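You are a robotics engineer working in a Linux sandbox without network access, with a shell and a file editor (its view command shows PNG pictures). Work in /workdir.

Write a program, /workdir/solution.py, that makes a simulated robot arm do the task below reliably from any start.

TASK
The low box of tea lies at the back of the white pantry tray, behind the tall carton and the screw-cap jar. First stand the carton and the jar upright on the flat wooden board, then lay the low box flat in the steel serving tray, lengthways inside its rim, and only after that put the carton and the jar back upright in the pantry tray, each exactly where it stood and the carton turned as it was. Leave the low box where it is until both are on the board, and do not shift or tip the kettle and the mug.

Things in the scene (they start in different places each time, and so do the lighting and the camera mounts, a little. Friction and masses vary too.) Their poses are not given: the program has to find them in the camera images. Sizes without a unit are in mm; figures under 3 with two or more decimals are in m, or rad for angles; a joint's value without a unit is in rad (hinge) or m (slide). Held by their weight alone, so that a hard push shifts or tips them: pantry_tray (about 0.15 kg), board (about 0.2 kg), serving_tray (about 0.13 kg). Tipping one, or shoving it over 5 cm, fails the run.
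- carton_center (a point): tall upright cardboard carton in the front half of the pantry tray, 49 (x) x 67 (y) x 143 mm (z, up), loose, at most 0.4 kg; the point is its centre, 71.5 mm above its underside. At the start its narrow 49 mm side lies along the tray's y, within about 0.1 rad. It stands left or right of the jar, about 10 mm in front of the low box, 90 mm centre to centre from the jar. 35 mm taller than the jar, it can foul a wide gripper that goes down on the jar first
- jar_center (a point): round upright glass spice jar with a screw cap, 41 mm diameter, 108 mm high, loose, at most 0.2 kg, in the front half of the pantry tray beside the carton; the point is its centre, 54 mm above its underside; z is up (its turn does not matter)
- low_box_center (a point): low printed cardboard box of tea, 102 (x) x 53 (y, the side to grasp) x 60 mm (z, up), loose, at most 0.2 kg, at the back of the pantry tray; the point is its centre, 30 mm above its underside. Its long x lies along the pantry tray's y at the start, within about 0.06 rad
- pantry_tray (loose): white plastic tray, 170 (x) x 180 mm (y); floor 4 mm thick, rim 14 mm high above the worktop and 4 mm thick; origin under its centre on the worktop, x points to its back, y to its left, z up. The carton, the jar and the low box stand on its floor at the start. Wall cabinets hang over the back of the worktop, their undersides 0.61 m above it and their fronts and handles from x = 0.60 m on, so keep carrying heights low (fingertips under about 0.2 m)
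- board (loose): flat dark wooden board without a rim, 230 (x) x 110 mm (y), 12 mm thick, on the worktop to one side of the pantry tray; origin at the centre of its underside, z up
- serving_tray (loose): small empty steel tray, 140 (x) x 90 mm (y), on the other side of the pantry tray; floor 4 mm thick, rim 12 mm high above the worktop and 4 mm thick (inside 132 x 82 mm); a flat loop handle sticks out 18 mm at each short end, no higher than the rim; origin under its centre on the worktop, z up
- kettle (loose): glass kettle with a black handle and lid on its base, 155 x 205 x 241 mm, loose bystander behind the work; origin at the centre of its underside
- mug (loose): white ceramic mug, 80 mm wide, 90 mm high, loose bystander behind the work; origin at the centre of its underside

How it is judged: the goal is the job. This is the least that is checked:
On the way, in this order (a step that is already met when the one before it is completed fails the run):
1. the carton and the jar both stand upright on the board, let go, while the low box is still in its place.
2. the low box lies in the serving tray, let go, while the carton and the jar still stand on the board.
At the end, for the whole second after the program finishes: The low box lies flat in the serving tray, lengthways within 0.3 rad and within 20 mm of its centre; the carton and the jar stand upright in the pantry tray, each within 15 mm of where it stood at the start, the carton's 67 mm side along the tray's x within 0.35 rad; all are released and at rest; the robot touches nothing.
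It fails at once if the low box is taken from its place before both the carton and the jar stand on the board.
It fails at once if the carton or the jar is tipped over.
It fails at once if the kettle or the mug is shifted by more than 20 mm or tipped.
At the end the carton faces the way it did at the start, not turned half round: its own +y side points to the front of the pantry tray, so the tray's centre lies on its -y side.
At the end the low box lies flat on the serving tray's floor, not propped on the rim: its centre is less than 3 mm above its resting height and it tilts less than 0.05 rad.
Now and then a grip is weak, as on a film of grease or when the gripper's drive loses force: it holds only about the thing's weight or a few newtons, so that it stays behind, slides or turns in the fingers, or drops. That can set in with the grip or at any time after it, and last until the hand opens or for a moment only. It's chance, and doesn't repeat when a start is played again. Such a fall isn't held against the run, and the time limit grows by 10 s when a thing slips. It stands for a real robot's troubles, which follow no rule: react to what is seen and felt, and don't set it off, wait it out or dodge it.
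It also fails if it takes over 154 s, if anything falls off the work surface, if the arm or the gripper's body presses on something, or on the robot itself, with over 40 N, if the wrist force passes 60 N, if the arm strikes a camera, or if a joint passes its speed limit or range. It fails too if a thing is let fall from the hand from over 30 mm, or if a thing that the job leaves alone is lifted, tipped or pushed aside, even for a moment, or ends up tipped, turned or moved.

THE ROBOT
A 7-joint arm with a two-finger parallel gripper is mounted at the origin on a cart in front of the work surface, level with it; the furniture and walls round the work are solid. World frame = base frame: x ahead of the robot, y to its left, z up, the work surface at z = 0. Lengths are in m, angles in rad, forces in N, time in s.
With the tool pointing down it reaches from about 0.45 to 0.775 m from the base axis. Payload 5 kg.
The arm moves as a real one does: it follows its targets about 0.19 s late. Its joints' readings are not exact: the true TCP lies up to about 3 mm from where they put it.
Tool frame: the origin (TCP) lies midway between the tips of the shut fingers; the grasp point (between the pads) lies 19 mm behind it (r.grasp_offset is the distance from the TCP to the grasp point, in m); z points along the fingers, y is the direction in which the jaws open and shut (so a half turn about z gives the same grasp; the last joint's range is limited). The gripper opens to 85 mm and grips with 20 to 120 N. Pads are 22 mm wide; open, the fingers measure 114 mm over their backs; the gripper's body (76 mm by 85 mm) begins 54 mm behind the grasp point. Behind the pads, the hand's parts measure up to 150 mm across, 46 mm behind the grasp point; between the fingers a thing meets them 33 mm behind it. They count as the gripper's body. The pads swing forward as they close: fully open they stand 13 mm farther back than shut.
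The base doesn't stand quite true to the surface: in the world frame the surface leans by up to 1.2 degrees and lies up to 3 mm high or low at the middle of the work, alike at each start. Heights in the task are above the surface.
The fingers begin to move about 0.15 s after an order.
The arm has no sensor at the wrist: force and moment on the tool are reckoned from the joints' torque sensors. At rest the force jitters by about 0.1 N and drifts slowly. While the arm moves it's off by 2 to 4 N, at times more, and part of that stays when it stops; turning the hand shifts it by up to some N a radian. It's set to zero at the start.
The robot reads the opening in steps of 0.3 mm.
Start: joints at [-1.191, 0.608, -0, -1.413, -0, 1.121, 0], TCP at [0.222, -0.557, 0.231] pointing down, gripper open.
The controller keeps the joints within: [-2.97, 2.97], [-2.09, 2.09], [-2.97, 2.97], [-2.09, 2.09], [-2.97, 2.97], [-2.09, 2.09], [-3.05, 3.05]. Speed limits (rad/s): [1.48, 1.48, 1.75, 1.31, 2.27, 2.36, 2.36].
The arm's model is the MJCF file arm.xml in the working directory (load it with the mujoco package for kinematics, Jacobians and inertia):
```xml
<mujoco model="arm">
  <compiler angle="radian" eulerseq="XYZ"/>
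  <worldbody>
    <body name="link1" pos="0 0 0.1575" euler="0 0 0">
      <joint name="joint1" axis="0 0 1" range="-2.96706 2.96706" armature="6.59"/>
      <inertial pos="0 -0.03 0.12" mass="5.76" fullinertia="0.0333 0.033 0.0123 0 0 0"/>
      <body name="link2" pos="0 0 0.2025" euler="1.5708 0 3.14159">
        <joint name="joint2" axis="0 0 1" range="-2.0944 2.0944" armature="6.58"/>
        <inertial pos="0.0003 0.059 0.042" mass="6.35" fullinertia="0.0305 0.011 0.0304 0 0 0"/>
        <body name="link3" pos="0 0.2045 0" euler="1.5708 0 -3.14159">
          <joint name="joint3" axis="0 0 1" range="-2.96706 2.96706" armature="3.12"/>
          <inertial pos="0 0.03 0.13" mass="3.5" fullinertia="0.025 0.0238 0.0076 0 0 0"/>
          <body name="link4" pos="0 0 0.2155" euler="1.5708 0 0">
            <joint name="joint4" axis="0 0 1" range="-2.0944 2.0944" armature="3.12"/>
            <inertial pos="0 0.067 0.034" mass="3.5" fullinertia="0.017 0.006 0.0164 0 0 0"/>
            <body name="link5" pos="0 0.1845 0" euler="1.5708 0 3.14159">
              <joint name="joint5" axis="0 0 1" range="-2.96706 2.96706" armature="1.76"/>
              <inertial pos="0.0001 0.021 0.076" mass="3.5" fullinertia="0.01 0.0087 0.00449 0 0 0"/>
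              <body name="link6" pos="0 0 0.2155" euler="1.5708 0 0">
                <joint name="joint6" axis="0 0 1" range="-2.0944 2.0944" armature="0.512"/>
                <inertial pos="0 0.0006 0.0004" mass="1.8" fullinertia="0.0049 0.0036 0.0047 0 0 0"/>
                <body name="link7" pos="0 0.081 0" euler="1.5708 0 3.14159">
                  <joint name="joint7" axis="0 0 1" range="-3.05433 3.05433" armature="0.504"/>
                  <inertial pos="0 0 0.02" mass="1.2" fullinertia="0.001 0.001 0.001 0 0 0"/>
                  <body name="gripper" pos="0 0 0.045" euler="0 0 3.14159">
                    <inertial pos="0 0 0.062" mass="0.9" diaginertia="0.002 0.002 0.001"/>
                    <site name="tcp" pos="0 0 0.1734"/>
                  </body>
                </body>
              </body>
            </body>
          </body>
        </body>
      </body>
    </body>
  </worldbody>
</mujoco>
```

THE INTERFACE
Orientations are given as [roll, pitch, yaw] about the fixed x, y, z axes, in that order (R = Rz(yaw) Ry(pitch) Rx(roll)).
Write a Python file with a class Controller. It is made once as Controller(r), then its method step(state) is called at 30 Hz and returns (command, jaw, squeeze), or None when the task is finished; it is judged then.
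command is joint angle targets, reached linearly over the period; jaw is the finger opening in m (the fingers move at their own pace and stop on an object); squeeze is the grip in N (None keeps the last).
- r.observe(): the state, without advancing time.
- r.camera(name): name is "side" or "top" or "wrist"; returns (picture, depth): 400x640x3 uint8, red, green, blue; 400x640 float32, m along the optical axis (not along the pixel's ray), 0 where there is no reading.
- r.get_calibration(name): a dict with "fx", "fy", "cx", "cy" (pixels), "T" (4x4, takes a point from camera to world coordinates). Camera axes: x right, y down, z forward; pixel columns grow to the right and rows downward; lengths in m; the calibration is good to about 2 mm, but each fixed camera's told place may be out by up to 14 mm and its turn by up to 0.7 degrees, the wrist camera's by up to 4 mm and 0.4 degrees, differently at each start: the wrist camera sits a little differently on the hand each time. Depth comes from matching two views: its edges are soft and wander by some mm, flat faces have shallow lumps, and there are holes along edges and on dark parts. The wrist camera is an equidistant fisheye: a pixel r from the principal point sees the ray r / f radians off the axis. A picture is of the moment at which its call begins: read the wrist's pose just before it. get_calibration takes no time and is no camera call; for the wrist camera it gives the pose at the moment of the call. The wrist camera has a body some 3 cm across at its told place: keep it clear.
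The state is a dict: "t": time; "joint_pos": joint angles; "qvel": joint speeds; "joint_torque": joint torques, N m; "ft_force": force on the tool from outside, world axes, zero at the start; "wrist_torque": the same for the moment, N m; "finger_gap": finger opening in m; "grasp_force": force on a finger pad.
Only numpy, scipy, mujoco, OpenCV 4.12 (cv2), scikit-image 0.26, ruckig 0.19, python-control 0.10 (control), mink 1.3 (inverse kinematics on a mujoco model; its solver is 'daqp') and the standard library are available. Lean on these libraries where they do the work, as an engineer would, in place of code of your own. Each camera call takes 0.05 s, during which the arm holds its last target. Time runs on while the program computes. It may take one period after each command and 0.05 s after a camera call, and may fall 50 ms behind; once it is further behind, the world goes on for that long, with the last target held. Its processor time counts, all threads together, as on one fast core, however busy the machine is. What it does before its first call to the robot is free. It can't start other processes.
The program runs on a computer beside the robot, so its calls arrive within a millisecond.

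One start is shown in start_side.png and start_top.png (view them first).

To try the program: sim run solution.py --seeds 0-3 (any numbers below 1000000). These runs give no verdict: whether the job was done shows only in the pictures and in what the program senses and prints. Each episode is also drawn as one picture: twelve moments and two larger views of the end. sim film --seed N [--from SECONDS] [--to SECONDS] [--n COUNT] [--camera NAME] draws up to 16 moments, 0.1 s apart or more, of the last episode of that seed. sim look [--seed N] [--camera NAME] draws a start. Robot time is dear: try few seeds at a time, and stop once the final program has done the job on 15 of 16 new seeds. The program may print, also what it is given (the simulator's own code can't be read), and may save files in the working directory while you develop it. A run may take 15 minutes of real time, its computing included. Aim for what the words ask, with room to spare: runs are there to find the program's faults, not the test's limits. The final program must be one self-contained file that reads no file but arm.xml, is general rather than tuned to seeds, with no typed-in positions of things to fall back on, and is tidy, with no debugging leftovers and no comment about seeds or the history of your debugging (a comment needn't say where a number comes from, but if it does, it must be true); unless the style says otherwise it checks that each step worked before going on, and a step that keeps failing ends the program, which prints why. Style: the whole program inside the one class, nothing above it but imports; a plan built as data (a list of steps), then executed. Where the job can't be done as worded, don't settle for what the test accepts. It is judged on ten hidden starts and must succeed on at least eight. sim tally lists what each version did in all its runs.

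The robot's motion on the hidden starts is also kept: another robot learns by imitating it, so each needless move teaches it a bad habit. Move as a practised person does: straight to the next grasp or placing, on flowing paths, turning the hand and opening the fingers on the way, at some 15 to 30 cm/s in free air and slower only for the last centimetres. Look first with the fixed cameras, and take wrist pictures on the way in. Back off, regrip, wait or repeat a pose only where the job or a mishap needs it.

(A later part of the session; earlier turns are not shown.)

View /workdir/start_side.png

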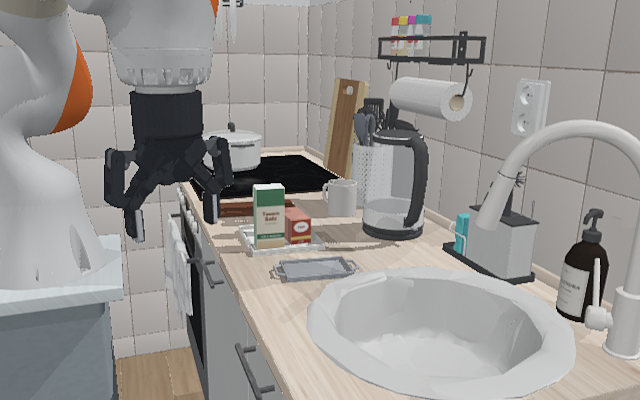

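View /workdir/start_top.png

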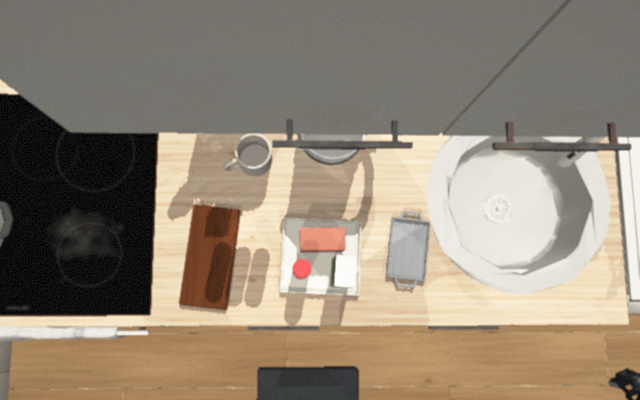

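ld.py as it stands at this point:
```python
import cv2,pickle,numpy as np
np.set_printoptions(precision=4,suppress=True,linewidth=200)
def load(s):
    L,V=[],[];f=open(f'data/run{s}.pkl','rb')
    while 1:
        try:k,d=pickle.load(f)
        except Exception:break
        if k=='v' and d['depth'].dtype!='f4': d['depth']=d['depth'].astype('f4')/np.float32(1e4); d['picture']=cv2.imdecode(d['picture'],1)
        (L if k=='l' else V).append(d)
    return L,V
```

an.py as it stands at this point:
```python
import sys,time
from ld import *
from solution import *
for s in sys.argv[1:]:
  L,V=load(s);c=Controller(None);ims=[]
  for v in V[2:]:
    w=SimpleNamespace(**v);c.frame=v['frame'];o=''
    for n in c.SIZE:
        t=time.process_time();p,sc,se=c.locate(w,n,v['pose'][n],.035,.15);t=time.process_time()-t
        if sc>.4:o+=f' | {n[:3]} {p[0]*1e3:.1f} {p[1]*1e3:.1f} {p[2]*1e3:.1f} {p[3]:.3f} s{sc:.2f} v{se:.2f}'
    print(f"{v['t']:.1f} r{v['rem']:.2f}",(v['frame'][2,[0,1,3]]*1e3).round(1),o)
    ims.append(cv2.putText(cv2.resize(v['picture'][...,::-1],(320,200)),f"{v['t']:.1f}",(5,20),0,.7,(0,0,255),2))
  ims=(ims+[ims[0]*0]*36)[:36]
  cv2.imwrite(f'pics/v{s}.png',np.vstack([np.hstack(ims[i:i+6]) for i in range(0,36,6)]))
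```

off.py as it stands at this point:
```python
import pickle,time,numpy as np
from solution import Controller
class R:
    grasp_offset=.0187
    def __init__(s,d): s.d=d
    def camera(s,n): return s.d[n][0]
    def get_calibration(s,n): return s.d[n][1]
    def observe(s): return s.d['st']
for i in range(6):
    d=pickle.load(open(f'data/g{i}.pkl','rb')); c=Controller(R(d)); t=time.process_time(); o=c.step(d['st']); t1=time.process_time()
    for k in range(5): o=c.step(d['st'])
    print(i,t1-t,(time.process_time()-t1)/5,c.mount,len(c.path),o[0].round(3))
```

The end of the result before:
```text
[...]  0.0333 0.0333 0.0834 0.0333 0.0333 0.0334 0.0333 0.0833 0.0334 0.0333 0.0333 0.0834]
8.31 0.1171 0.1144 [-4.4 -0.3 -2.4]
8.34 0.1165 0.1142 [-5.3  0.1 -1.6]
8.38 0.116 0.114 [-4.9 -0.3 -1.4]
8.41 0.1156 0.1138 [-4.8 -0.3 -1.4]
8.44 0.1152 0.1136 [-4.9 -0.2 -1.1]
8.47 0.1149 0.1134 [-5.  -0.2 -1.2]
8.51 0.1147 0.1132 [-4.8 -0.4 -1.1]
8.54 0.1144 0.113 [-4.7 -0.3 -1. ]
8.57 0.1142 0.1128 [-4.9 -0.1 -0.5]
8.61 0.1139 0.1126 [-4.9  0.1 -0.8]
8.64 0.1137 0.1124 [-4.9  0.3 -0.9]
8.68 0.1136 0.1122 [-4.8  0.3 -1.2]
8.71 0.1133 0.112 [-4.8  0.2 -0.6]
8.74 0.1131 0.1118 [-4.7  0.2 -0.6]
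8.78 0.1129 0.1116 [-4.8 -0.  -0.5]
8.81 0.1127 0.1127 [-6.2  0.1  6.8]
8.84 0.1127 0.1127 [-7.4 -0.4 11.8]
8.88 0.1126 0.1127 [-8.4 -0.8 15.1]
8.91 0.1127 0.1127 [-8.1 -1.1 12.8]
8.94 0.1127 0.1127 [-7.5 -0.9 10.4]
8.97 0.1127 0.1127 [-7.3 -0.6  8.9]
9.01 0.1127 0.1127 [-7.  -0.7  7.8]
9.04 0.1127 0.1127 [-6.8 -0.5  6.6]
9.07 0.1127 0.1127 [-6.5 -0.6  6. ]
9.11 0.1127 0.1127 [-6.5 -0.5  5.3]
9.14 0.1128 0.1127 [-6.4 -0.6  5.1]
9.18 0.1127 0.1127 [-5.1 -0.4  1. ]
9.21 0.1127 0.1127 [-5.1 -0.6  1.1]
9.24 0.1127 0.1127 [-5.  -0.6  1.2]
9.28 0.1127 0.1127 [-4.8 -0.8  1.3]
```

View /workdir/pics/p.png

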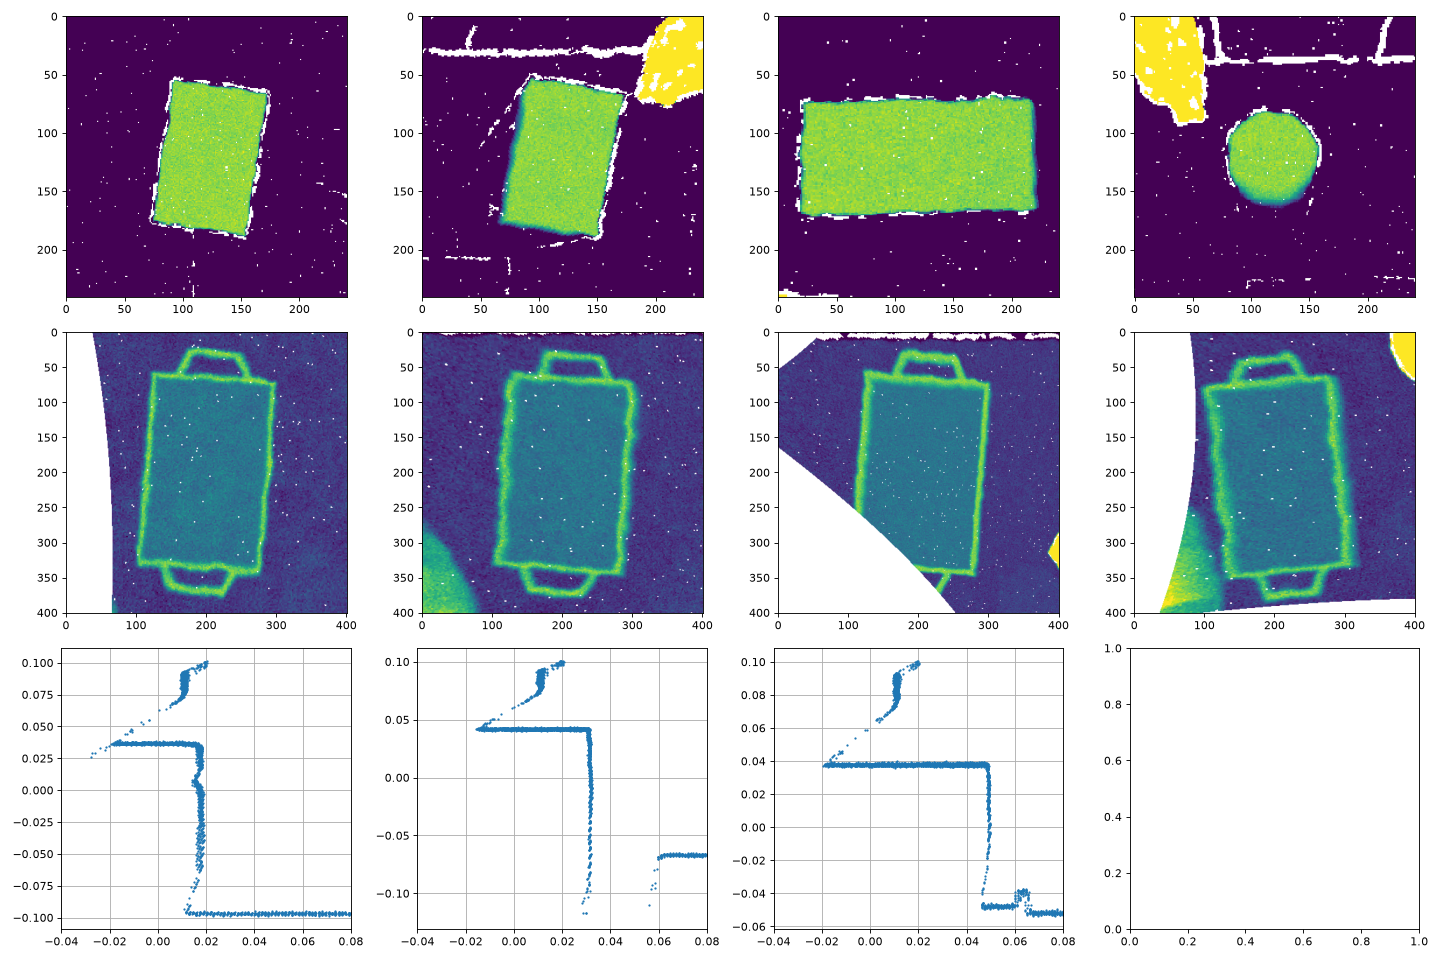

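```bash
cd /workdir; cat > solution.py <<'E'
from collections import deque
from types import SimpleNamespace

import cv2
import mink
import mujoco
import numpy as np
from scipy.spatial.transform import Rotation


class Controller:
    """Parks the carton and the jar on the board, serves the tea box and puts the two back.

    A pose is [x, y, z, yaw] in the worktop frame, the base frame levelled to the worktop.
    For a thing it is the centre of its underside and the heading of its long side; for the
    hand it is the TCP, pointing down, with the jaws closing across that heading.
    Actions are generators that yield once per control period.
    """

    # Length and width of the top face, and height. The tops of the three items are as the
    # wrist camera measures them, a little under their overall sizes.
    SIZE = {
        "carton": (0.064, 0.044, 0.143),
        "jar": (0.039, 0.039, 0.108),
        "box": (0.101, 0.051, 0.060),
        "board": (0.230, 0.110, 0.012),
        "serving tray": (0.140, 0.090, 0.012),
    }
    GRASP_DEPTH = {"carton": 0.040, "jar": 0.036, "box": 0.038}  # TCP below the item's top
    ITEMS = tuple(GRASP_DEPTH)
    TRAY_FLOOR = 0.004
    BOARD_SLOTS = {"board back": 0.05, "board front": -0.05}  # along the board, from its centre
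    TOLERANCE = {  # distance and turn within which an item counts as placed
        "board back": (0.022, 0.4),
        "board front": (0.022, 0.4),
        "serving tray": (0.010, 0.12),
        "home": (0.007, 0.1),
    }

    DT = 1 / 30
    CAMERA_TIME = 0.05
    FAST, CARRY, SLOW, CREEP = 0.28, 0.20, 0.10, 0.008  # m/s
    ACCEL = 0.8  # m/s^2
    TURN_RATE = 1.4  # rad/s
    METRIC = np.array([1, 1, 1, 0.08])  # path length per unit of each pose coordinate
    UP = np.array([0, 0, 1.0, 0])
    CLEARANCE = 0.03  # of the empty hand over what it passes
    CARRY_HEIGHT = 0.058  # of a carried item's underside
    OPEN = 0.080
    GRIP, FIRM_GRIP = 24.0, 60.0
    TRIES = 4

    def __init__(self, r):
        cv2.setNumThreads(1)
        self.r = r
        model = mujoco.MjModel.from_xml_path("arm.xml")
        self.ik, self.fk = mink.Configuration(model), mink.Configuration(model)
        self.tool_task = mink.FrameTask("tcp", "site", position_cost=1.0, orientation_cost=0.1)
        self.elbow_task = mink.PostureTask(model, cost=[0, 0, 0.05, 0, 0, 0, 0])
        self.elbow_task.set_target(np.zeros(7))
        self.limits = [mink.ConfigurationLimit(model, min_distance_from_limits=0.02)]

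        self.worktop = np.eye(4)  # worktop frame in the world, as last measured
        self.drive_frame = np.eye(4)  # eases towards it, so that the arm never jumps
        self.mount_error = np.zeros(3)  # of the wrist camera, in the tool frame
        self.pose, self.home = {}, {}
        self.match = {}  # how well the wrist camera has matched each thing that it has seen

        self.state = self.target = None
        self.path = np.empty((0, 4))  # hand poses still to be commanded, one per period
        self.looks = []  # distances from the path's end at which to take a wrist picture
        self.jaw, self.squeeze = self.OPEN, self.GRIP
        self.script = self.run()

    def step(self, state):
        self.state = state
        try:
            next(self.script)
        except StopIteration:
            return None
        except RuntimeError as why:
            self.say(f"giving up: {why}")
            return None
        if len(self.path):
            self.target, self.path = self.path[0], self.path[1:]
        return self.joints_for(self.target), self.jaw, self.squeeze

    def say(self, text):
        print(f"{self.state['t']:5.1f} s  {text}")

    # ---------------------------------------------------------------- the plan

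    def make_plan(self):
        """(item, site) steps. The item nearer the board leaves first and returns last,
        so that nothing is carried over anything else."""
        near, far = sorted(("carton", "jar"),
                           key=lambda name: self.apart(self.pose[name], self.pose["board"]))
        return [
            (near, "board back"),
            (far, "board front"),
            ("box", "serving tray"),
            (far, "home"),
            (near, "home"),
        ]

    def run(self):
        self.ik.update(self.state["joint_pos"])
        self.target = self.hand()
        self.survey()
        self.calibrate_wrist()
        plan = self.make_plan()
        items = [name for name, _ in plan] + [None]
        self.head_for(items[0], looks=(0.32, 0.16, 0.085))
        for (name, site), following in zip(plan, items[1:]):
            yield from self.transfer(name, site, following)
        yield from self.settle()
        self.say("done")

    def transfer(self, name, site, following):
        """One step of the plan, with retries. It begins with the hand on its way to the item
        and ends with it on its way to the following one."""
        for _ in range(self.TRIES):
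            mishap = ((yield from self.pick(name))
                      or (yield from self.place(name, site))
                      or (yield from self.leave(name, site, following)))
            if not mishap:
                return
            self.say(f"the {name} {mishap}")
            yield from self.search(name)
            if self.is_at(name, site):
                self.head_for(following)
                return
            self.head_for(name, looks=())
        raise RuntimeError(f"{name} to {site} failed {self.TRIES} times; last, it {mishap}")

    # ---------------------------------------------------------------- actions
    # pick, place and leave return None if they worked, or else what went wrong.

    def head_for(self, name, looks=(0.09,)):
        """Set the empty hand off on an arch to an item's grasp, or just up if name is None."""
        start = self.target
        if name is None:
            self.route([(self.at_height(start, self.skyline(start, start) + self.CLEARANCE),
                         self.FAST, 0)])
            return
        yaw = self.pose[name][3]
        if name == "jar" and name not in self.home:
            yaw = start[3]
        elif name == "box":
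            yaw = self.nearest(yaw, (start[3] + self.pose["serving tray"][3]) / 2)
        self.pose[name][3] = self.free_yaw(self.pose[name], yaw) if name == "jar" else yaw
        goal = self.grasp_pose(name)
        cruise = self.skyline(start, goal) + self.CLEARANCE
        rise, fall = cruise - self.skyline(start, start), cruise - self.top(name)
        legs = [(self.at_height(start, cruise), self.FAST, (rise, max(0.05, 0.8 * rise))),
                (self.at_height(goal, cruise), self.FAST, (max(0.05, 0.8 * fall), fall)),
                (goal + 0.025 * self.UP, self.CARRY, 0),
                (goal, self.SLOW, 0)]
        self.route(legs if start[2] < cruise - 0.01 else legs[1:])
        self.looks = looks

    def pick(self, name):
        """Follow the path to the item, correcting it by wrist pictures, and close on it."""
        found = True
        for distance in self.looks:
            while self.remaining() > distance:
                yield
            found = self.refine((yield from self.glance()), name)
            self.steer(self.grasp_pose(name), 0.3)
        if not found:
            return "is not where it was expected"
        yield from self.settle(0.008)
        self.pose[name][3] = self.target[3]
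        self.home.setdefault(name, self.pose[name].copy())
        self.jaw, self.squeeze = 0.0, self.GRIP
        yield from self.wait(lambda: self.state["grasp_force"] > 0.7 * self.GRIP, 1.0)
        yield
        if abs(self.state["finger_gap"] - self.SIZE[name][1]) > 0.008:
            return "did not come between the pads"
        if self.state["grasp_force"] < 0.4 * self.GRIP:
            return "was gripped too weakly"
        return None

    def place(self, name, site):
        """Carry the held item to the site and let go. If it slips as it is lifted, set it
        back down instead."""
        origin, spot = self.pose[name], self.spot(name, site)
        hold = np.array([0, self.SIZE[name][2] - self.GRASP_DEPTH[name]])
        self.route(self.carry_legs(name, site, self.landing(spot, hold), hold))
        outcome = yield from self.deliver(name, spot, hold, origin)
        slipped = outcome == "slipped"
        if slipped:
            spot = origin
            yield from self.halt()
            hold = self.measure_hold(self.snap("wrist"), name)
            outcome = "dropped"
            if hold is not None:
                self.route(self.landing_legs(self.landing(spot, hold), self.target[2]))
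                outcome = yield from self.deliver(name, spot, hold)
        if outcome == "dropped":
            self.pose[name] = self.at_height(self.hand(), self.top("board"))
            return "slipped out of the fingers"
        self.pose[name] = spot
        yield from self.release()
        return "slipped as it was lifted" if slipped else None

    def deliver(self, name, spot, hold, origin=None):
        """Follow the path, watching the held item, until it touches down on the spot.
        Returns "landed", "dropped", or "slipped" if it slid while still over its origin."""
        gap, began = self.state["finger_gap"], self.hand()
        forces = deque([self.state["ft_force"][2]], maxlen=8)
        next_look = 0.0
        while len(self.path) or self.hand()[2] > self.target[2] + 0.001:
            hand = self.hand()
            to_go = np.linalg.norm((hand - self.landing(spot, hold))[:3])
            if self.state["finger_gap"] < gap - 0.005:
                return "dropped"
            forces.append(self.state["ft_force"][2])
            if forces[-1] - np.median(forces) > (3.5 if to_go < 0.006 else 10.0):
                if to_go > 0.03:
                    raise RuntimeError(f"the {name} ran into something")
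                self.stop_at(hand[2])
                break
            if self.state["t"] < next_look or to_go < 0.014 or np.allclose(hand, began, 0, 0.005):
                yield
                continue
            view = yield from self.glance()
            next_look = self.state["t"] + 0.22
            seen = self.measure_hold(view, name)
            if seen is None:
                if self.state["grasp_force"] < 2.0:
                    return "dropped"
            elif np.any(abs(seen - hold) > (0.006, 0.0025)):
                if origin is not None and self.apart(self.target, origin) < 0.02:
                    return "slipped"
                self.say(f"the {name} slid in the fingers")
                hold, self.squeeze = seen, self.FIRM_GRIP
                self.steer(self.landing_legs(self.landing(spot, hold))[-1][0], 0.15)
        return "landed"

    def release(self):
        gap = min(self.state["finger_gap"] + 0.004, self.OPEN - 0.002)
        self.jaw = self.OPEN
        if not (yield from self.wait(lambda: self.state["finger_gap"] > gap, 2.0)):
            raise RuntimeError("the fingers do not open")

    def leave(self, name, site, following):
        """Set off for the following item and check the placed one on the way up."""
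        self.head_for(following)
        yield from self.wait(lambda: self.hand()[2] > self.top(name), 1.5)
        pose, score = self.locate((yield from self.glance()), name, self.pose[name])
        if score < 0.5:
            return "is not standing where it was set down"
        self.pose[name] = pose
        if not self.is_at(name, site):
            return "was set down out of place"
        self.say(f"{name} to {site}: {1000 * self.apart(pose, self.spot(name, site)):.1f} mm off")
        return None

    def search(self, name):
        """After a mishap: open the hand, rise over the item and find it again."""
        yield from self.halt()
        yield from self.release()
        guess = self.at_height(self.pose[name], 0.008)
        z = max(self.skyline(self.target, guess) + self.CLEARANCE, self.target[2])
        for height in (z, max(z + 0.02, 0.2)):
            self.route([(self.at_height(self.target, height), self.FAST, 0.02),
                        (np.r_[guess[:2], height, self.target[3]], self.FAST, 0)])
            yield from self.settle()
            view = self.snap("wrist")
            rough, score = self.locate(view, name, guess, reach=0.1, turn=np.pi / 2, coarse=True)
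            if score > 0.6:
                pose, score = self.locate(view, name, rough)
                self.pose[name] = pose if score > 0.7 else rough
                return
        raise RuntimeError(f"the {name} is not to be seen standing upright")

    # ---------------------------------------------------------------- geometry of the job

    def spot(self, name, site):
        """The pose that the item is to have at the site."""
        yaw = self.pose[name][3]
        if site == "home":
            spot = self.home[name].copy()
        elif site == "serving tray":
            spot = self.pose[site] + self.TRAY_FLOOR * self.UP
            spot[3] = self.nearest(spot[3], 0)
        else:
            slot = self.pose["board"] + self.BOARD_SLOTS[site] * self.heading(self.pose["board"][3])
            spot = np.r_[slot[:2], self.top("board"), yaw]
        if name == "jar":
            spot[3] = self.free_yaw(spot, spot[3])
        return spot

    def is_at(self, name, site):
        pose, spot = self.pose[name], self.spot(name, site)
        distance, turn = self.TOLERANCE[site]
        return (self.apart(pose, spot) < distance and abs(pose[2] - spot[2]) < 0.0035
                and (name == "jar" or abs(pose[3] - spot[3]) < turn))

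    def grasp_pose(self, name):
        return self.at_height(self.pose[name], self.top(name) - self.GRASP_DEPTH[name])

    def landing(self, spot, hold):
        """Hand pose at which the held item meets the spot. hold is how far its underside lies
        ahead of the TCP and below it."""
        return spot - hold[0] * self.heading(spot[3]) + hold[1] * self.UP

    def landing_legs(self, landing, ceiling=np.inf):
        """Down to just over the landing pose, then creeping through it to feel for contact."""
        return [(self.at_height(landing, min(landing[2] + 0.0025, ceiling)), self.SLOW, 0),
                (landing - 0.005 * self.UP, self.CREEP, 0)]

    def carry_legs(self, name, site, landing, hold):
        """Up, across and down; on the way to the board, round the front of the low box."""
        lifted = self.at_height(self.target, self.CARRY_HEIGHT + hold[1])
        over = self.at_height(landing, lifted[2])
        detour = []
        if site in self.BOARD_SLOTS:
            box = self.pose["box"]
            back = self.heading(self.nearest(box[3] + np.pi / 2, 0))
            outward = self.heading(box[3]) * np.sign((over - box) @ self.heading(box[3]))
            to_pass = 0.10 - (lifted - box) @ outward
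            if to_pass > 0.02:
                lifted -= 0.004 * back
                if (over - lifted) @ back > 0:
                    detour = [(lifted + to_pass * outward, self.CARRY, (0.02, 0.04))]
        return ([(lifted, 1.3 * self.SLOW, (0.02, 0.04))] + detour
                + [(over, self.CARRY, (0.05, 0.025))] + self.landing_legs(landing))

    def free_yaw(self, spot, wanted):
        """The hand yaw nearest the wanted one that keeps the knuckles, at the spot, well away
        from the carton."""
        yaws = wanted + 0.05 * np.arange(-32, 33)
        yaws = yaws[abs(yaws) < 2.2]
        across = np.linspace(-0.075, 0.075, 11)[:, None]
        dx, dy = spot[:2] - self.pose["carton"][:2]
        room = self.outside("carton", dx - across * np.sin(yaws), dy + across * np.cos(yaws),
                            self.pose["carton"][3]).min(axis=0)
        return yaws[np.argmax(np.minimum(room, 0.042) - 1e-4 * abs(yaws - wanted))]

    def skyline(self, a, b):
        """Height of the tallest item that the hand could brush between two poses."""
        line = np.linspace(a[:2], b[:2], 30)
        return max((self.top(name) for name in self.ITEMS
                    if np.linalg.norm(line - self.pose[name][:2], axis=1).min() < 0.125),
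                   default=self.CLEARANCE)

    def top(self, name):
        return self.pose[name][2] + self.SIZE[name][2]

    def outside(self, name, dx, dy, yaw):
        """How far points, given from a thing's centre, lie outside its outline."""
        length, width, _ = self.SIZE[name]
        if name == "jar":
            return np.hypot(dx, dy) - width / 2
        c, s = float(np.cos(yaw)), float(np.sin(yaw))
        return np.maximum(abs(c * dx + s * dy) - length / 2, abs(c * dy - s * dx) - width / 2)

    @staticmethod
    def apart(a, b):
        return np.linalg.norm(a[:2] - b[:2])

    @staticmethod
    def at_height(pose, z):
        return np.array([pose[0], pose[1], z, pose[3]])

    @staticmethod
    def heading(yaw):
        return np.array([np.cos(yaw), np.sin(yaw), 0, 0])

    @staticmethod
    def nearest(yaw, to):
        """yaw, give or take half turns, as near as it comes to another."""
        return to + (yaw - to + np.pi / 2) % np.pi - np.pi / 2

    # ---------------------------------------------------------------- motion

    def tool(self, joints):
        self.fk.update(joints)
        return self.fk.get_transform_frame_to_world("tcp", "site").as_matrix()

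    def hand(self):
        T = np.linalg.solve(self.drive_frame, self.tool(self.state["joint_pos"]))
        return np.r_[T[:3, 3], np.arctan2(T[1, 0], T[0, 0])]

    def joints_for(self, pose):
        self.drive_frame += 0.15 * (self.worktop - self.drive_frame)
        T = np.eye(4)
        T[:3, :3] = Rotation.from_euler("xyz", [np.pi, 0, pose[3]]).as_matrix()
        T[:3, 3] = pose[:3]
        self.tool_task.set_target(mink.SE3.from_matrix(self.drive_frame @ T))
        for _ in range(3):
            speeds = mink.solve_ik(self.ik, [self.tool_task, self.elbow_task], self.DT, "daqp",
                                   damping=1e-6, limits=self.limits)
            self.ik.integrate_inplace(speeds, self.DT)
        return self.ik.q.copy()

    def route(self, legs):
        """Lay a path from the present target along legs of (end pose, speed, rounding).
        The rounding is the length cut from the corner at the leg's end, or a pair of lengths,
        before and after it."""
        corners = np.array([self.target] + [leg[0] for leg in legs]) * self.METRIC
        points, caps = [corners[:1]], [[legs[0][1]]]
        u = np.linspace(0, 1, 201)[1:, None]
        for i, (_, speed, rounding) in enumerate(legs, 1):
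            before, after = np.broadcast_to(rounding, 2)
            last, corner = points[-1][-1], corners[i]
            back, ahead = last - corner, corners[min(i + 1, len(legs))] - corner
            share = 0.5 if i < len(legs) and np.any(legs[i][2]) else 1.0
            a = corner + back * min(1.0, before / (np.linalg.norm(back) + 1e-9))
            b = corner + ahead * min(share, after / (np.linalg.norm(ahead) + 1e-9))
            points += [last + u * (a - last),
                       (1 - u) ** 2 * a + 2 * u * (1 - u) * corner + u ** 2 * b]
            caps.append(np.full(2 * len(u), speed))
        self.path = self.pace(np.vstack(points), np.concatenate(caps)) / self.METRIC

    def pace(self, points, caps):
        """Sample a curve once per period, from rest to rest, within its points' speed caps
        and the limits on acceleration and turning."""
        along = np.r_[0, np.cumsum(np.linalg.norm(np.diff(points, axis=0), axis=1) + 1e-9)]
        s, ds = np.linspace(0, along[-1], int(along[-1] / 0.001) + 5, retstep=True)
        points = self.resample(points, along, s)
        tangent = np.gradient(points, ds, axis=0)
        bend = np.linalg.norm(np.gradient(tangent, ds, axis=0), axis=1)
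        limit = np.min([np.interp(s, along, caps), np.sqrt(self.ACCEL / (bend + 1e-9)),
                        self.TURN_RATE * self.METRIC[3] / (abs(tangent[:, 3]) + 1e-9)], axis=0)
        limit[[0, -1]] = 0
        gain = 2 * self.ACCEL * s
        speeding_up = np.minimum.accumulate(limit ** 2 - gain) + gain
        slowing_down = np.minimum.accumulate((limit ** 2 + gain)[::-1])[::-1] - gain
        v = np.sqrt(np.minimum(speeding_up, slowing_down).clip(0))
        t = np.r_[0, np.cumsum(2 * ds / (v[1:] + v[:-1]))]
        progress = np.interp(np.arange(-self.DT, t[-1] + 3 * self.DT, self.DT), t, s)
        return self.resample(points, s, np.convolve(progress, np.ones(3) / 3, "valid"))

    @staticmethod
    def resample(points, given, wanted):
        return np.column_stack([np.interp(wanted, given, column) for column in points.T])

    def steer(self, goal, seconds):
        """Bend the rest of the path, within the given time, to end at a new goal."""
        n = round(seconds / self.DT)
        path = self.path if len(self.path) else self.target[None]
        path = np.pad(path, ((0, max(n - len(path), 0)), (0, 0)), "edge")
        u = np.minimum(np.arange(1, len(path) + 1) / n, 1)[:, None]
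        self.path = path + (goal - path[-1]) * u * u * (3 - 2 * u)

    def remaining(self):
        return np.linalg.norm(np.diff(self.path[:, :3], axis=0), axis=1).sum()

    def stop_at(self, z):
        """Stop a descent at the given height. The arm lags its target, so it is braked by a
        target that briefly lies above."""
        lag = np.clip(z - self.target[2], 0, 0.01)
        self.path = np.array([self.at_height(self.target, z + k * lag) for k in (0.7, 0.4, 0)])

    def halt(self):
        self.path = self.path[:0]
        yield from self.settle()

    def settle(self, tolerance=0.002):
        while len(self.path):
            yield
        if not (yield from self.wait(
                lambda: np.linalg.norm((self.hand() - self.target)[:3]) < tolerance, 2.0)):
            raise RuntimeError("the arm does not reach its target")

    def wait(self, condition, seconds):
        deadline = self.state["t"] + seconds
        while not condition() and self.state["t"] < deadline:
            yield
        return condition()

    def glance(self):
        """A wrist picture on the move. The target is held while it is taken, so that time is
        made up along the path, half before and half after."""
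        self.skip(self.CAMERA_TIME / 2)
        yield
        view = self.snap("wrist")
        self.skip(self.CAMERA_TIME / 2)
        return view

    def skip(self, seconds):
        if len(self.path):
            ticks = np.arange(len(self.path))
            self.path = self.resample(self.path, ticks,
                                      np.arange(seconds / self.DT, len(self.path)))

    # ---------------------------------------------------------------- perception

    def survey(self):
        """Find everything in the top camera's picture, searching the arm's reach ahead."""
        view = self.snap("top")
        view.depth = cv2.medianBlur(view.depth, 3)
        points = self.cloud(view, np.eye(4), 3)
        points = points[(abs(points[:, 2]) < 0.05) & (np.hypot(*points[:, :2].T) < 0.775)]
        view.T = np.linalg.solve(self.fit_plane(points), view.T)
        centre, reach = (0.55, 0.0), (0.2, 0.4)
        for name in ("box", "carton", "jar", "board", "serving tray"):
            if name != "box":
                centre, reach = self.pose["box"][:2], 0.13 if name in self.ITEMS else (0.15, 0.42)
            base = self.TRAY_FLOOR if name in self.ITEMS else 0.0
            guess = np.r_[centre, base, np.pi / 2 if name == "box" else 0.0]
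            pose, score = self.locate(view, name, guess, reach, turn=0.7, coarse=True)
            if score < 0.45:
                raise RuntimeError(f"the top camera does not show the {name}")
            self.pose[name] = self.at_height(pose, base)

    def calibrate_wrist(self):
        """Measure how the wrist camera sits from the open pads, which stand evenly about the
        TCP with their near edges 11 mm towards it."""
        view = self.snap("wrist")
        x, y, z = self.cloud(view, view.tool, 1).T
        pads = (abs(x) < 0.02) & (abs(abs(y) - 0.045) < 0.015) & (abs(z + 0.031) < 0.011)
        left, right = y[pads & (y > 0)], y[pads & (y < 0)]
        if min(len(left), len(right)) > 200:
            middle = (np.percentile(left, 15) + np.percentile(right, 85)) / 2
            self.mount_error = np.array([np.percentile(x[pads], 90) - 0.011, middle, 0])

    def refine(self, view, name):
        """Update the item's pose from a wrist view and tell whether it was seen. Until they
        are first used, the worktop's level and the serving tray's pose are improved too."""
        if not self.home:
            self.level(view)
        if "box" not in self.home:
            self.sight(view, "serving tray", self.match.get("serving tray", 0.4))
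        return self.sight(view, name, 0.6)

    def sight(self, view, name, least):
        """Adopt a thing's pose in a wrist view if it scores over the given least. The first
        sighting shows the top camera's offset, which is then taken out of every pose."""
        pose, score = self.locate(view, name, self.pose[name], reach=0.02 if self.match else 0.04)
        if score <= least:
            return False
        if not self.match:
            offset = pose[:2] - self.pose[name][:2]
            for other in self.pose.values():
                other[:2] += offset
        self.pose[name], self.match[name] = pose, score
        return True

    def level(self, view):
        """Fit the worktop frame to the bare worktop round the work."""
        points = self.cloud(view, np.eye(4), 6)
        near = np.linalg.norm(points[:, :2] - self.pose["box"][:2], axis=1) < 0.35
        points = points[near & (abs(points[:, 2]) < 0.025)]
        for name, pose in self.pose.items():
            margin = 0.045 if name in self.ITEMS else 0.03
            points = points[self.outside(name, *(points[:, :2] - pose[:2]).T, pose[3]) > margin]
        if len(points) > 400:
            self.worktop = self.fit_plane(points)

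    @staticmethod
    def fit_plane(points):
        """The frame of the nearly level plane on which most of the points lie."""
        design, z = np.c_[points[:, :2], np.ones(len(points))], points[:, 2]
        plane = np.array([0, 0, np.median(z)])
        for width in (0.012, 0.008, 0.005, 0.003, 0.002, 0.002):
            weighted = design.T / (1 + ((z - design @ plane) / width) ** 2) ** 2
            plane = np.linalg.solve(weighted @ design, weighted @ z)
        frame = np.eye(4)
        frame[:3, :3] = Rotation.from_rotvec([plane[1], -plane[0], 0]).as_matrix()
        frame[2, 3] = plane[2]
        return frame

    def locate(self, view, name, guess, reach=0.025, turn=0.15, coarse=False):
        """Match a thing's outline, at the height of its top, within reach and turn of a guess.
        Returns its pose and a score, 1 for a perfect match in full view."""
        cell, slack, band = (0.003, 0.014, 0.012) if coarse else (0.0015, 0.005, 0.007)
        z = guess[2] + self.SIZE[name][2]
        n = int((np.hypot(*self.SIZE[name][:2]) / 2 + band) / cell)
        half = np.broadcast_to(reach, 2) + n * cell
        xs, ys, height, colour = self.section(view, guess[:2], half, z, cell)
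        by_rim = name == "serving tray" and not coarse
        if name in self.ITEMS or by_rim:
            like = height > z - slack
        else:
            like = self.coloured_like(name, colour, abs(height) < 0.025)
        evidence = np.float32((height < z + slack) * (2.0 * like - 1))  # 0 where hidden

        dx, dy = np.float32(np.mgrid[-n:n + 1, -n:n + 1] * cell)
        yaws = guess[3] + (np.zeros(1) if name == "jar" else np.arange(-turn, turn + 0.01, 0.05))
        scores = []
        for yaw in yaws:
            d = self.outside(name, dx, dy, yaw)
            if by_rim:
                d = 2 * abs(d + 0.002) - 0.005
            template = np.clip(-2 * d / band, -1, 1) * np.clip((band - d) / cell, 0, 1)
            scores.append(cv2.matchTemplate(evidence, template, cv2.TM_CCORR) / abs(template).sum())
        scores = np.array(scores)
        yaw, x, y = self.peak(scores, (yaws, xs[n:-n], ys[n:-n]))

        face_height = self.TRAY_FLOOR if name == "serving tray" else self.SIZE[name][2]
        face = ((self.outside(name, xs[:, None] - x, ys[None] - y, yaw) < -0.008)
                & (abs(height - face_height - guess[2]) < slack))
        base = np.median(height[face]) - face_height if face.any() else guess[2]
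        return np.array([x, y, base, yaw]), scores.max()

    @staticmethod
    def coloured_like(name, colour, flat):
        """The board is far redder than the worktop; the steel tray lacks the worktop's yellow."""
        red, green, blue = np.moveaxis(colour + 1.0, -1, 0)
        if name == "board":
            return flat & (red > 1.35 * green)
        lit = flat & (green > 60)
        tint = 2 * blue / (red + green)
        return lit & (tint > (np.percentile(tint[lit], 30) + 1) / 2)

    @staticmethod
    def peak(scores, axes):
        """Where a grid of scores peaks, interpolated between its cells."""
        at = np.unravel_index(scores.argmax(), scores.shape)
        for axis, (i, values) in enumerate(zip(at, axes)):
            if 0 < i < len(values) - 1:
                low, middle, high = scores[at[:axis] + (slice(i - 1, i + 2),) + at[axis + 1:]]
                i += 0.5 * (high - low) / (2 * middle - low - high + 1e-9)
            yield np.interp(i, np.arange(len(values)), values)

    def measure_hold(self, view, name):
        """How far the held item's underside lies ahead of the TCP and below it, from the
        profile of its top between the fingers; None if no top is there."""
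        length, _, height = self.SIZE[name]
        x, y, z = self.cloud(view, view.tool, 3).T
        between = (abs(y) < 0.009) & (abs(x) < length / 2 + 0.025) & (z > -0.065) & (z < 0.005)
        if between.sum() < 60:
            return None
        x, up = x[between], -z[between]
        face = []
        for tilt in np.arange(-0.7, 0.71, 0.05):
            levels = up * np.cos(tilt) - x * np.sin(tilt)
            counts, edges = np.histogram(levels, 60, (-0.05, 0.07))
            face = max(face, np.flatnonzero(abs(levels - edges[counts.argmax()] - 0.001) < 0.002),
                       key=len)
        if len(face) < 60 or np.ptp(x[face]) < 0.02:
            return None
        x, up = x[face], up[face]
        tilt = np.arctan(np.polyfit(x, up, 1)[0])
        c, s = np.cos(tilt), np.sin(tilt)
        along = np.percentile(x * c + up * s, 99) - length / 2
        below = height - np.median(up * c - x * s)
        return np.array([along * c + below * s, below * c - along * s + length / 2 * abs(s)])

    def snap(self, camera):
        calibration = self.r.get_calibration(camera)
        tool = self.tool(self.r.observe()["joint_pos"])
        picture, depth = self.r.camera(camera)
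        T = np.array(calibration["T"])
        if camera == "wrist":
            T[:3, 3] -= tool[:3, :3] @ self.mount_error
        return SimpleNamespace(picture=picture, depth=depth, T=T, tool=tool,
                               fisheye=camera == "wrist",
                               focal=(calibration["fx"], calibration["fy"]),
                               centre=(calibration["cx"], calibration["cy"]))

    @staticmethod
    def cloud(view, frame, stride):
        """The points of every stride-th pixel that has a depth, in the given frame."""
        depth = view.depth[::stride, ::stride]
        rows, cols = np.nonzero(depth)
        rays = (np.c_[cols, rows] * stride - view.centre) / view.focal
        if view.fisheye:
            angle = np.linalg.norm(rays, axis=1, keepdims=True) + 1e-9
            rays *= np.tan(angle) / angle
        T = np.linalg.solve(frame, view.T)
        return (np.c_[rays, np.ones(len(rays))] * depth[rows, cols, None]) @ T[:3, :3].T + T[:3, 3]

    def section(self, view, centre, half, z, cell):
        """A level grid at height z: its x and y, and the height and colour of whatever the
        camera sees through each cell (height NaN where there is no reading)."""
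        xs, ys = (c + cell * np.arange(-int(h / cell), int(h / cell) + 1)
                  for c, h in zip(centre, half))
        T = np.float32(np.linalg.solve(self.worktop, view.T))
        dx, dy, dz = (np.float32(w - T[k, 3]) for k, w in enumerate((xs[:, None], ys[None], z)))
        x, y, ahead = (dx * T[0, k] + dy * T[1, k] + dz * T[2, k] for k in range(3))
        radius = np.hypot(x, y) + 1e-9
        scale = np.arctan2(radius, ahead) / radius if view.fisheye else 1 / ahead
        u, v = (np.float32(w * scale * f + c) for w, f, c in zip((x, y), view.focal, view.centre))
        depth = cv2.remap(view.depth, u, v, cv2.INTER_NEAREST)
        height = np.where(depth > 0, T[2, 3] + dz * depth / ahead, np.nan)
        return xs, ys, height, cv2.remap(view.picture, u, v, cv2.INTER_LINEAR)
E
sed -i 's/o\[0\].round(3))/{k:p.round(3).tolist() for k,p in c.pose.items()})/' off.py; python off.py
cat > an3.py <<'E'
import sys,time
from ld import *
from solution import *
for s,held in ((5,{(5.5,7.5):'jar',(12,15):'carton',(20,23):'box'}),(6,{(6,8):'carton',(13,16):'jar',(21,23):'box'})):
  L,V=load(s);c=Controller(None)
  for v in V[2:]:
    w=SimpleNamespace(**v);c.worktop=v['frame'];o='';v['pose']['serving tray']=v['pose']['serving']
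    for n in ('carton','serving tray'):
        t=time.process_time();p,sc=c.locate(w,n,v['pose'][n],.02);t=time.process_time()-t
        if sc>.2:o+=f' | {n[:3]} {p[0]*1e3:.1f} {p[1]*1e3:.1f} {p[2]*1e3:.1f} {p[3]:.3f} s{sc:.2f} {t*1e3:.0f}ms'
    for (a,b),n in held.items():
        if a<v['t']<b: t=time.process_time();o+=f' HOLD {n} {c.measure_hold(w,n)} {(time.process_time()-t)*1e3:.0f}ms'
    print(f"{v['t']:.1f} r{v['rem']:.2f}",o)
E
python an3.py
```

```text
2.2 r0.33  | ser 463.3 -205.9 -3.2 -0.088 s0.43 41ms
2.6 r0.27  | car 476.6 3.6 4.4 -0.153 s0.26 20ms | ser 464.9 -205.4 -0.0 -0.078 s0.78 37ms
3.0 r0.20  | car 478.2 6.4 4.0 -0.163 s0.64 20ms | ser 465.0 -205.3 -0.3 -0.078 s0.47 35ms
3.4 r0.14  | car 480.0 7.2 4.2 -0.168 s0.96 21ms
3.6 r0.11  | car 479.9 8.1 4.1 -0.163 s0.96 28ms
3.8 r0.08  | car 480.5 8.9 4.1 -0.150 s0.95 22ms
3.9 r0.05  | car 480.5 9.0 4.1 -0.172 s0.96 21ms
6.0 r0.18  | car 480.0 10.1 4.1 -0.172 s0.60 21ms HOLD jar [-0.0052  0.0717] 20ms
6.3 r0.15  | car 479.9 10.5 4.1 -0.170 s0.57 21ms HOLD jar [-0.0045  0.0716] 8ms
6.7 r0.10  HOLD jar [-0.0053  0.0717] 10ms
7.0 r0.04  HOLD jar [-0.0049  0.0717] 9ms
9.0 r0.33 
9.5 r0.27 
9.8 r0.20 
10.1 r0.15  | car 481.5 10.4 4.0 -0.160 s0.95 29ms
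10.4 r0.11  | car 481.3 9.5 4.0 -0.167 s0.94 23ms | ser 466.6 -204.0 -0.2 -0.096 s0.46 33ms
10.6 r0.07  | car 481.9 8.8 4.0 -0.184 s0.88 20ms | ser 466.1 -203.5 -0.2 -0.077 s0.73 36ms
10.8 r0.06  | car 481.4 9.1 4.0 -0.170 s0.88 22ms | ser 465.8 -203.5 -0.2 -0.070 s0.72 34ms
12.9 r0.27  | car 484.0 10.0 7.2 -0.246 s0.64 22ms | ser 466.2 -203.2 -0.2 -0.078 s0.69 35ms HOLD carton [-0.0017  0.1013] 8ms
13.3 r0.24  | ser 466.3 -203.0 -0.2 -0.076 s0.72 44ms HOLD carton [-0.0021  0.1014] 9ms
13.6 r0.19  | ser 466.0 -202.9 -0.2 -0.083 s0.69 46ms HOLD carton [-0.0022  0.1014] 7ms
14.0 r0.13  | ser 466.2 -202.4 -0.2 -0.081 s0.58 36ms HOLD carton [-0.002   0.1013] 7ms
14.3 r0.07  | ser 465.6 -201.8 -0.3 -0.069 s0.29 36ms HOLD carton [-0.0017  0.1013] 7ms
16.9 r0.33  | car 439.4 252.4 12.5 -0.161 s0.94 20ms
17.3 r0.27  | car 441.0 250.8 12.4 -0.171 s0.84 22ms | ser 466.6 -201.5 -0.1 -0.089 s0.32 36ms
17.6 r0.21 
18.0 r0.15 
18.2 r0.11 
18.4 r0.07 
18.6 r0.06 
20.7 r0.30  HOLD box [-0.002   0.0223] 8ms
21.0 r0.28  HOLD box [-0.0019  0.0222] 6ms
21.4 r0.24  HOLD box [-0.0018  0.0222] 7ms
21.7 r0.20  | ser 467.5 -204.2 -0.1 -0.079 s0.37 34ms HOLD box [-0.0019  0.0222] 7ms
22.1 r0.15  | ser 466.6 -204.4 -0.1 -0.080 s0.61 41ms HOLD box [-0.0021  0.0222] 9ms
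2.6 r0.33  | car 464.4 46.1 4.5 -0.191 s0.71 22ms | ser 514.8 -212.7 2.8 0.118 s0.53 47ms
3.0 r0.26  | car 468.1 47.1 3.4 -0.161 s0.89 27ms | ser 514.7 -212.8 -0.3 0.108 s0.58 40ms
3.3 r0.21  | car 469.5 49.1 3.6 -0.159 s0.94 22ms | ser 515.3 -212.3 -0.1 0.106 s0.55 35ms
3.6 r0.15  | car 470.4 49.9 3.5 -0.162 s0.94 20ms | ser 516.2 -211.4 -0.3 0.109 s0.54 39ms
3.8 r0.10  | car 471.3 50.7 3.6 -0.177 s0.93 20ms | ser 516.8 -211.3 -0.2 0.111 s0.60 32ms
4.0 r0.08  | car 471.4 51.4 3.5 -0.166 s0.95 23ms | ser 516.0 -210.8 -0.2 0.112 s0.72 34ms
4.1 r0.05  | car 471.6 51.8 3.6 -0.181 s0.94 25ms | ser 516.6 -210.3 -0.2 0.110 s0.66 39ms
6.3 r0.25  | car 474.0 52.6 6.7 -0.202 s0.73 24ms | ser 516.8 -209.8 -0.2 0.112 s0.65 39ms HOLD carton [-0.001   0.1014] 8ms
6.6 r0.22  | ser 516.6 -210.0 -0.2 0.108 s0.62 48ms HOLD carton [-0.001   0.1014] 13ms
7.0 r0.17  | ser 516.7 -208.9 -0.2 0.106 s0.59 36ms HOLD carton [-0.0012  0.1014] 8ms
7.3 r0.11  | ser 517.5 -208.9 -0.4 0.102 s0.35 38ms HOLD carton [-0.0011  0.1015] 7ms
7.7 r0.05  HOLD carton [-0.0014  0.1015] 8ms
10.3 r0.32  | car 577.7 245.6 11.5 -0.165 s0.96 34ms | ser 518.6 -208.1 -0.4 0.107 s0.25 38ms
10.5 r0.27  | car 577.6 244.7 11.5 -0.158 s0.91 30ms | ser 518.4 -209.1 -0.2 0.117 s0.46 36ms
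10.8 r0.20  | car 576.3 243.8 11.6 -0.178 s0.93 21ms | ser 518.1 -210.0 -0.1 0.111 s0.59 35ms
11.1 r0.15  | car 575.2 242.7 11.7 -0.167 s0.92 22ms | ser 516.9 -210.3 0.0 0.113 s0.65 37ms
11.3 r0.10  | car 574.1 238.9 11.5 -0.185 s0.37 23ms | ser 516.2 -210.8 0.2 0.112 s0.67 36ms
11.5 r0.08  | ser 515.9 -211.2 0.2 0.112 s0.74 46ms
11.6 r0.06  | ser 515.8 -211.3 0.2 0.112 s0.74 46ms
13.7 r0.31  | ser 516.0 -211.1 0.0 0.114 s0.70 38ms HOLD jar [-0.0045  0.0718] 8ms
14.1 r0.28  | ser 515.7 -211.1 0.1 0.111 s0.69 40ms HOLD jar [-0.0042  0.0718] 8ms
14.4 r0.23  | ser 516.4 -210.6 -0.0 0.117 s0.67 40ms HOLD jar [-0.0042  0.0718] 9ms
14.8 r0.17  | ser 516.6 -209.0 -0.2 0.122 s0.50 41ms HOLD jar [-0.0041  0.0719] 8ms
15.1 r0.11  | ser 518.3 -209.1 -0.5 0.133 s0.24 38ms HOLD jar [-0.0044  0.0719] 7ms
15.5 r0.05  | car 574.2 245.6 11.2 -0.108 s0.54 22ms HOLD jar [-0.0039  0.0717] 6ms
18.3 r0.33  | car 575.2 246.1 11.1 -0.189 s0.87 23ms | ser 517.9 -209.1 -0.4 0.125 s0.31 39ms
18.6 r0.27  | car 574.7 245.5 11.2 -0.157 s0.81 23ms | ser 516.7 -208.5 0.2 0.111 s0.36 37ms
19.0 r0.21  | car 573.8 243.5 11.0 -0.131 s0.24 22ms
19.4 r0.14 
19.6 r0.10 
19.8 r0.08 
19.9 r0.05 
22.0 r0.25  HOLD box [-0.0015  0.0228] 7ms
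22.4 r0.23  HOLD box [-0.0016  0.0228] 8ms
22.7 r0.19  HOLD box [-0.0013  0.0227] 9ms
Traceback (most recent call last):
  File "/workdir/off.py", line 12, in <module>
    print(i,t1-t,(time.process_time()-t1)/5,c.mount,len(c.path),{k:p.round(3).tolist() for k,p in c.pose.items()})
                                            ^^^^^^^
AttributeError: 'Controller' object has no attribute 'mount'
```

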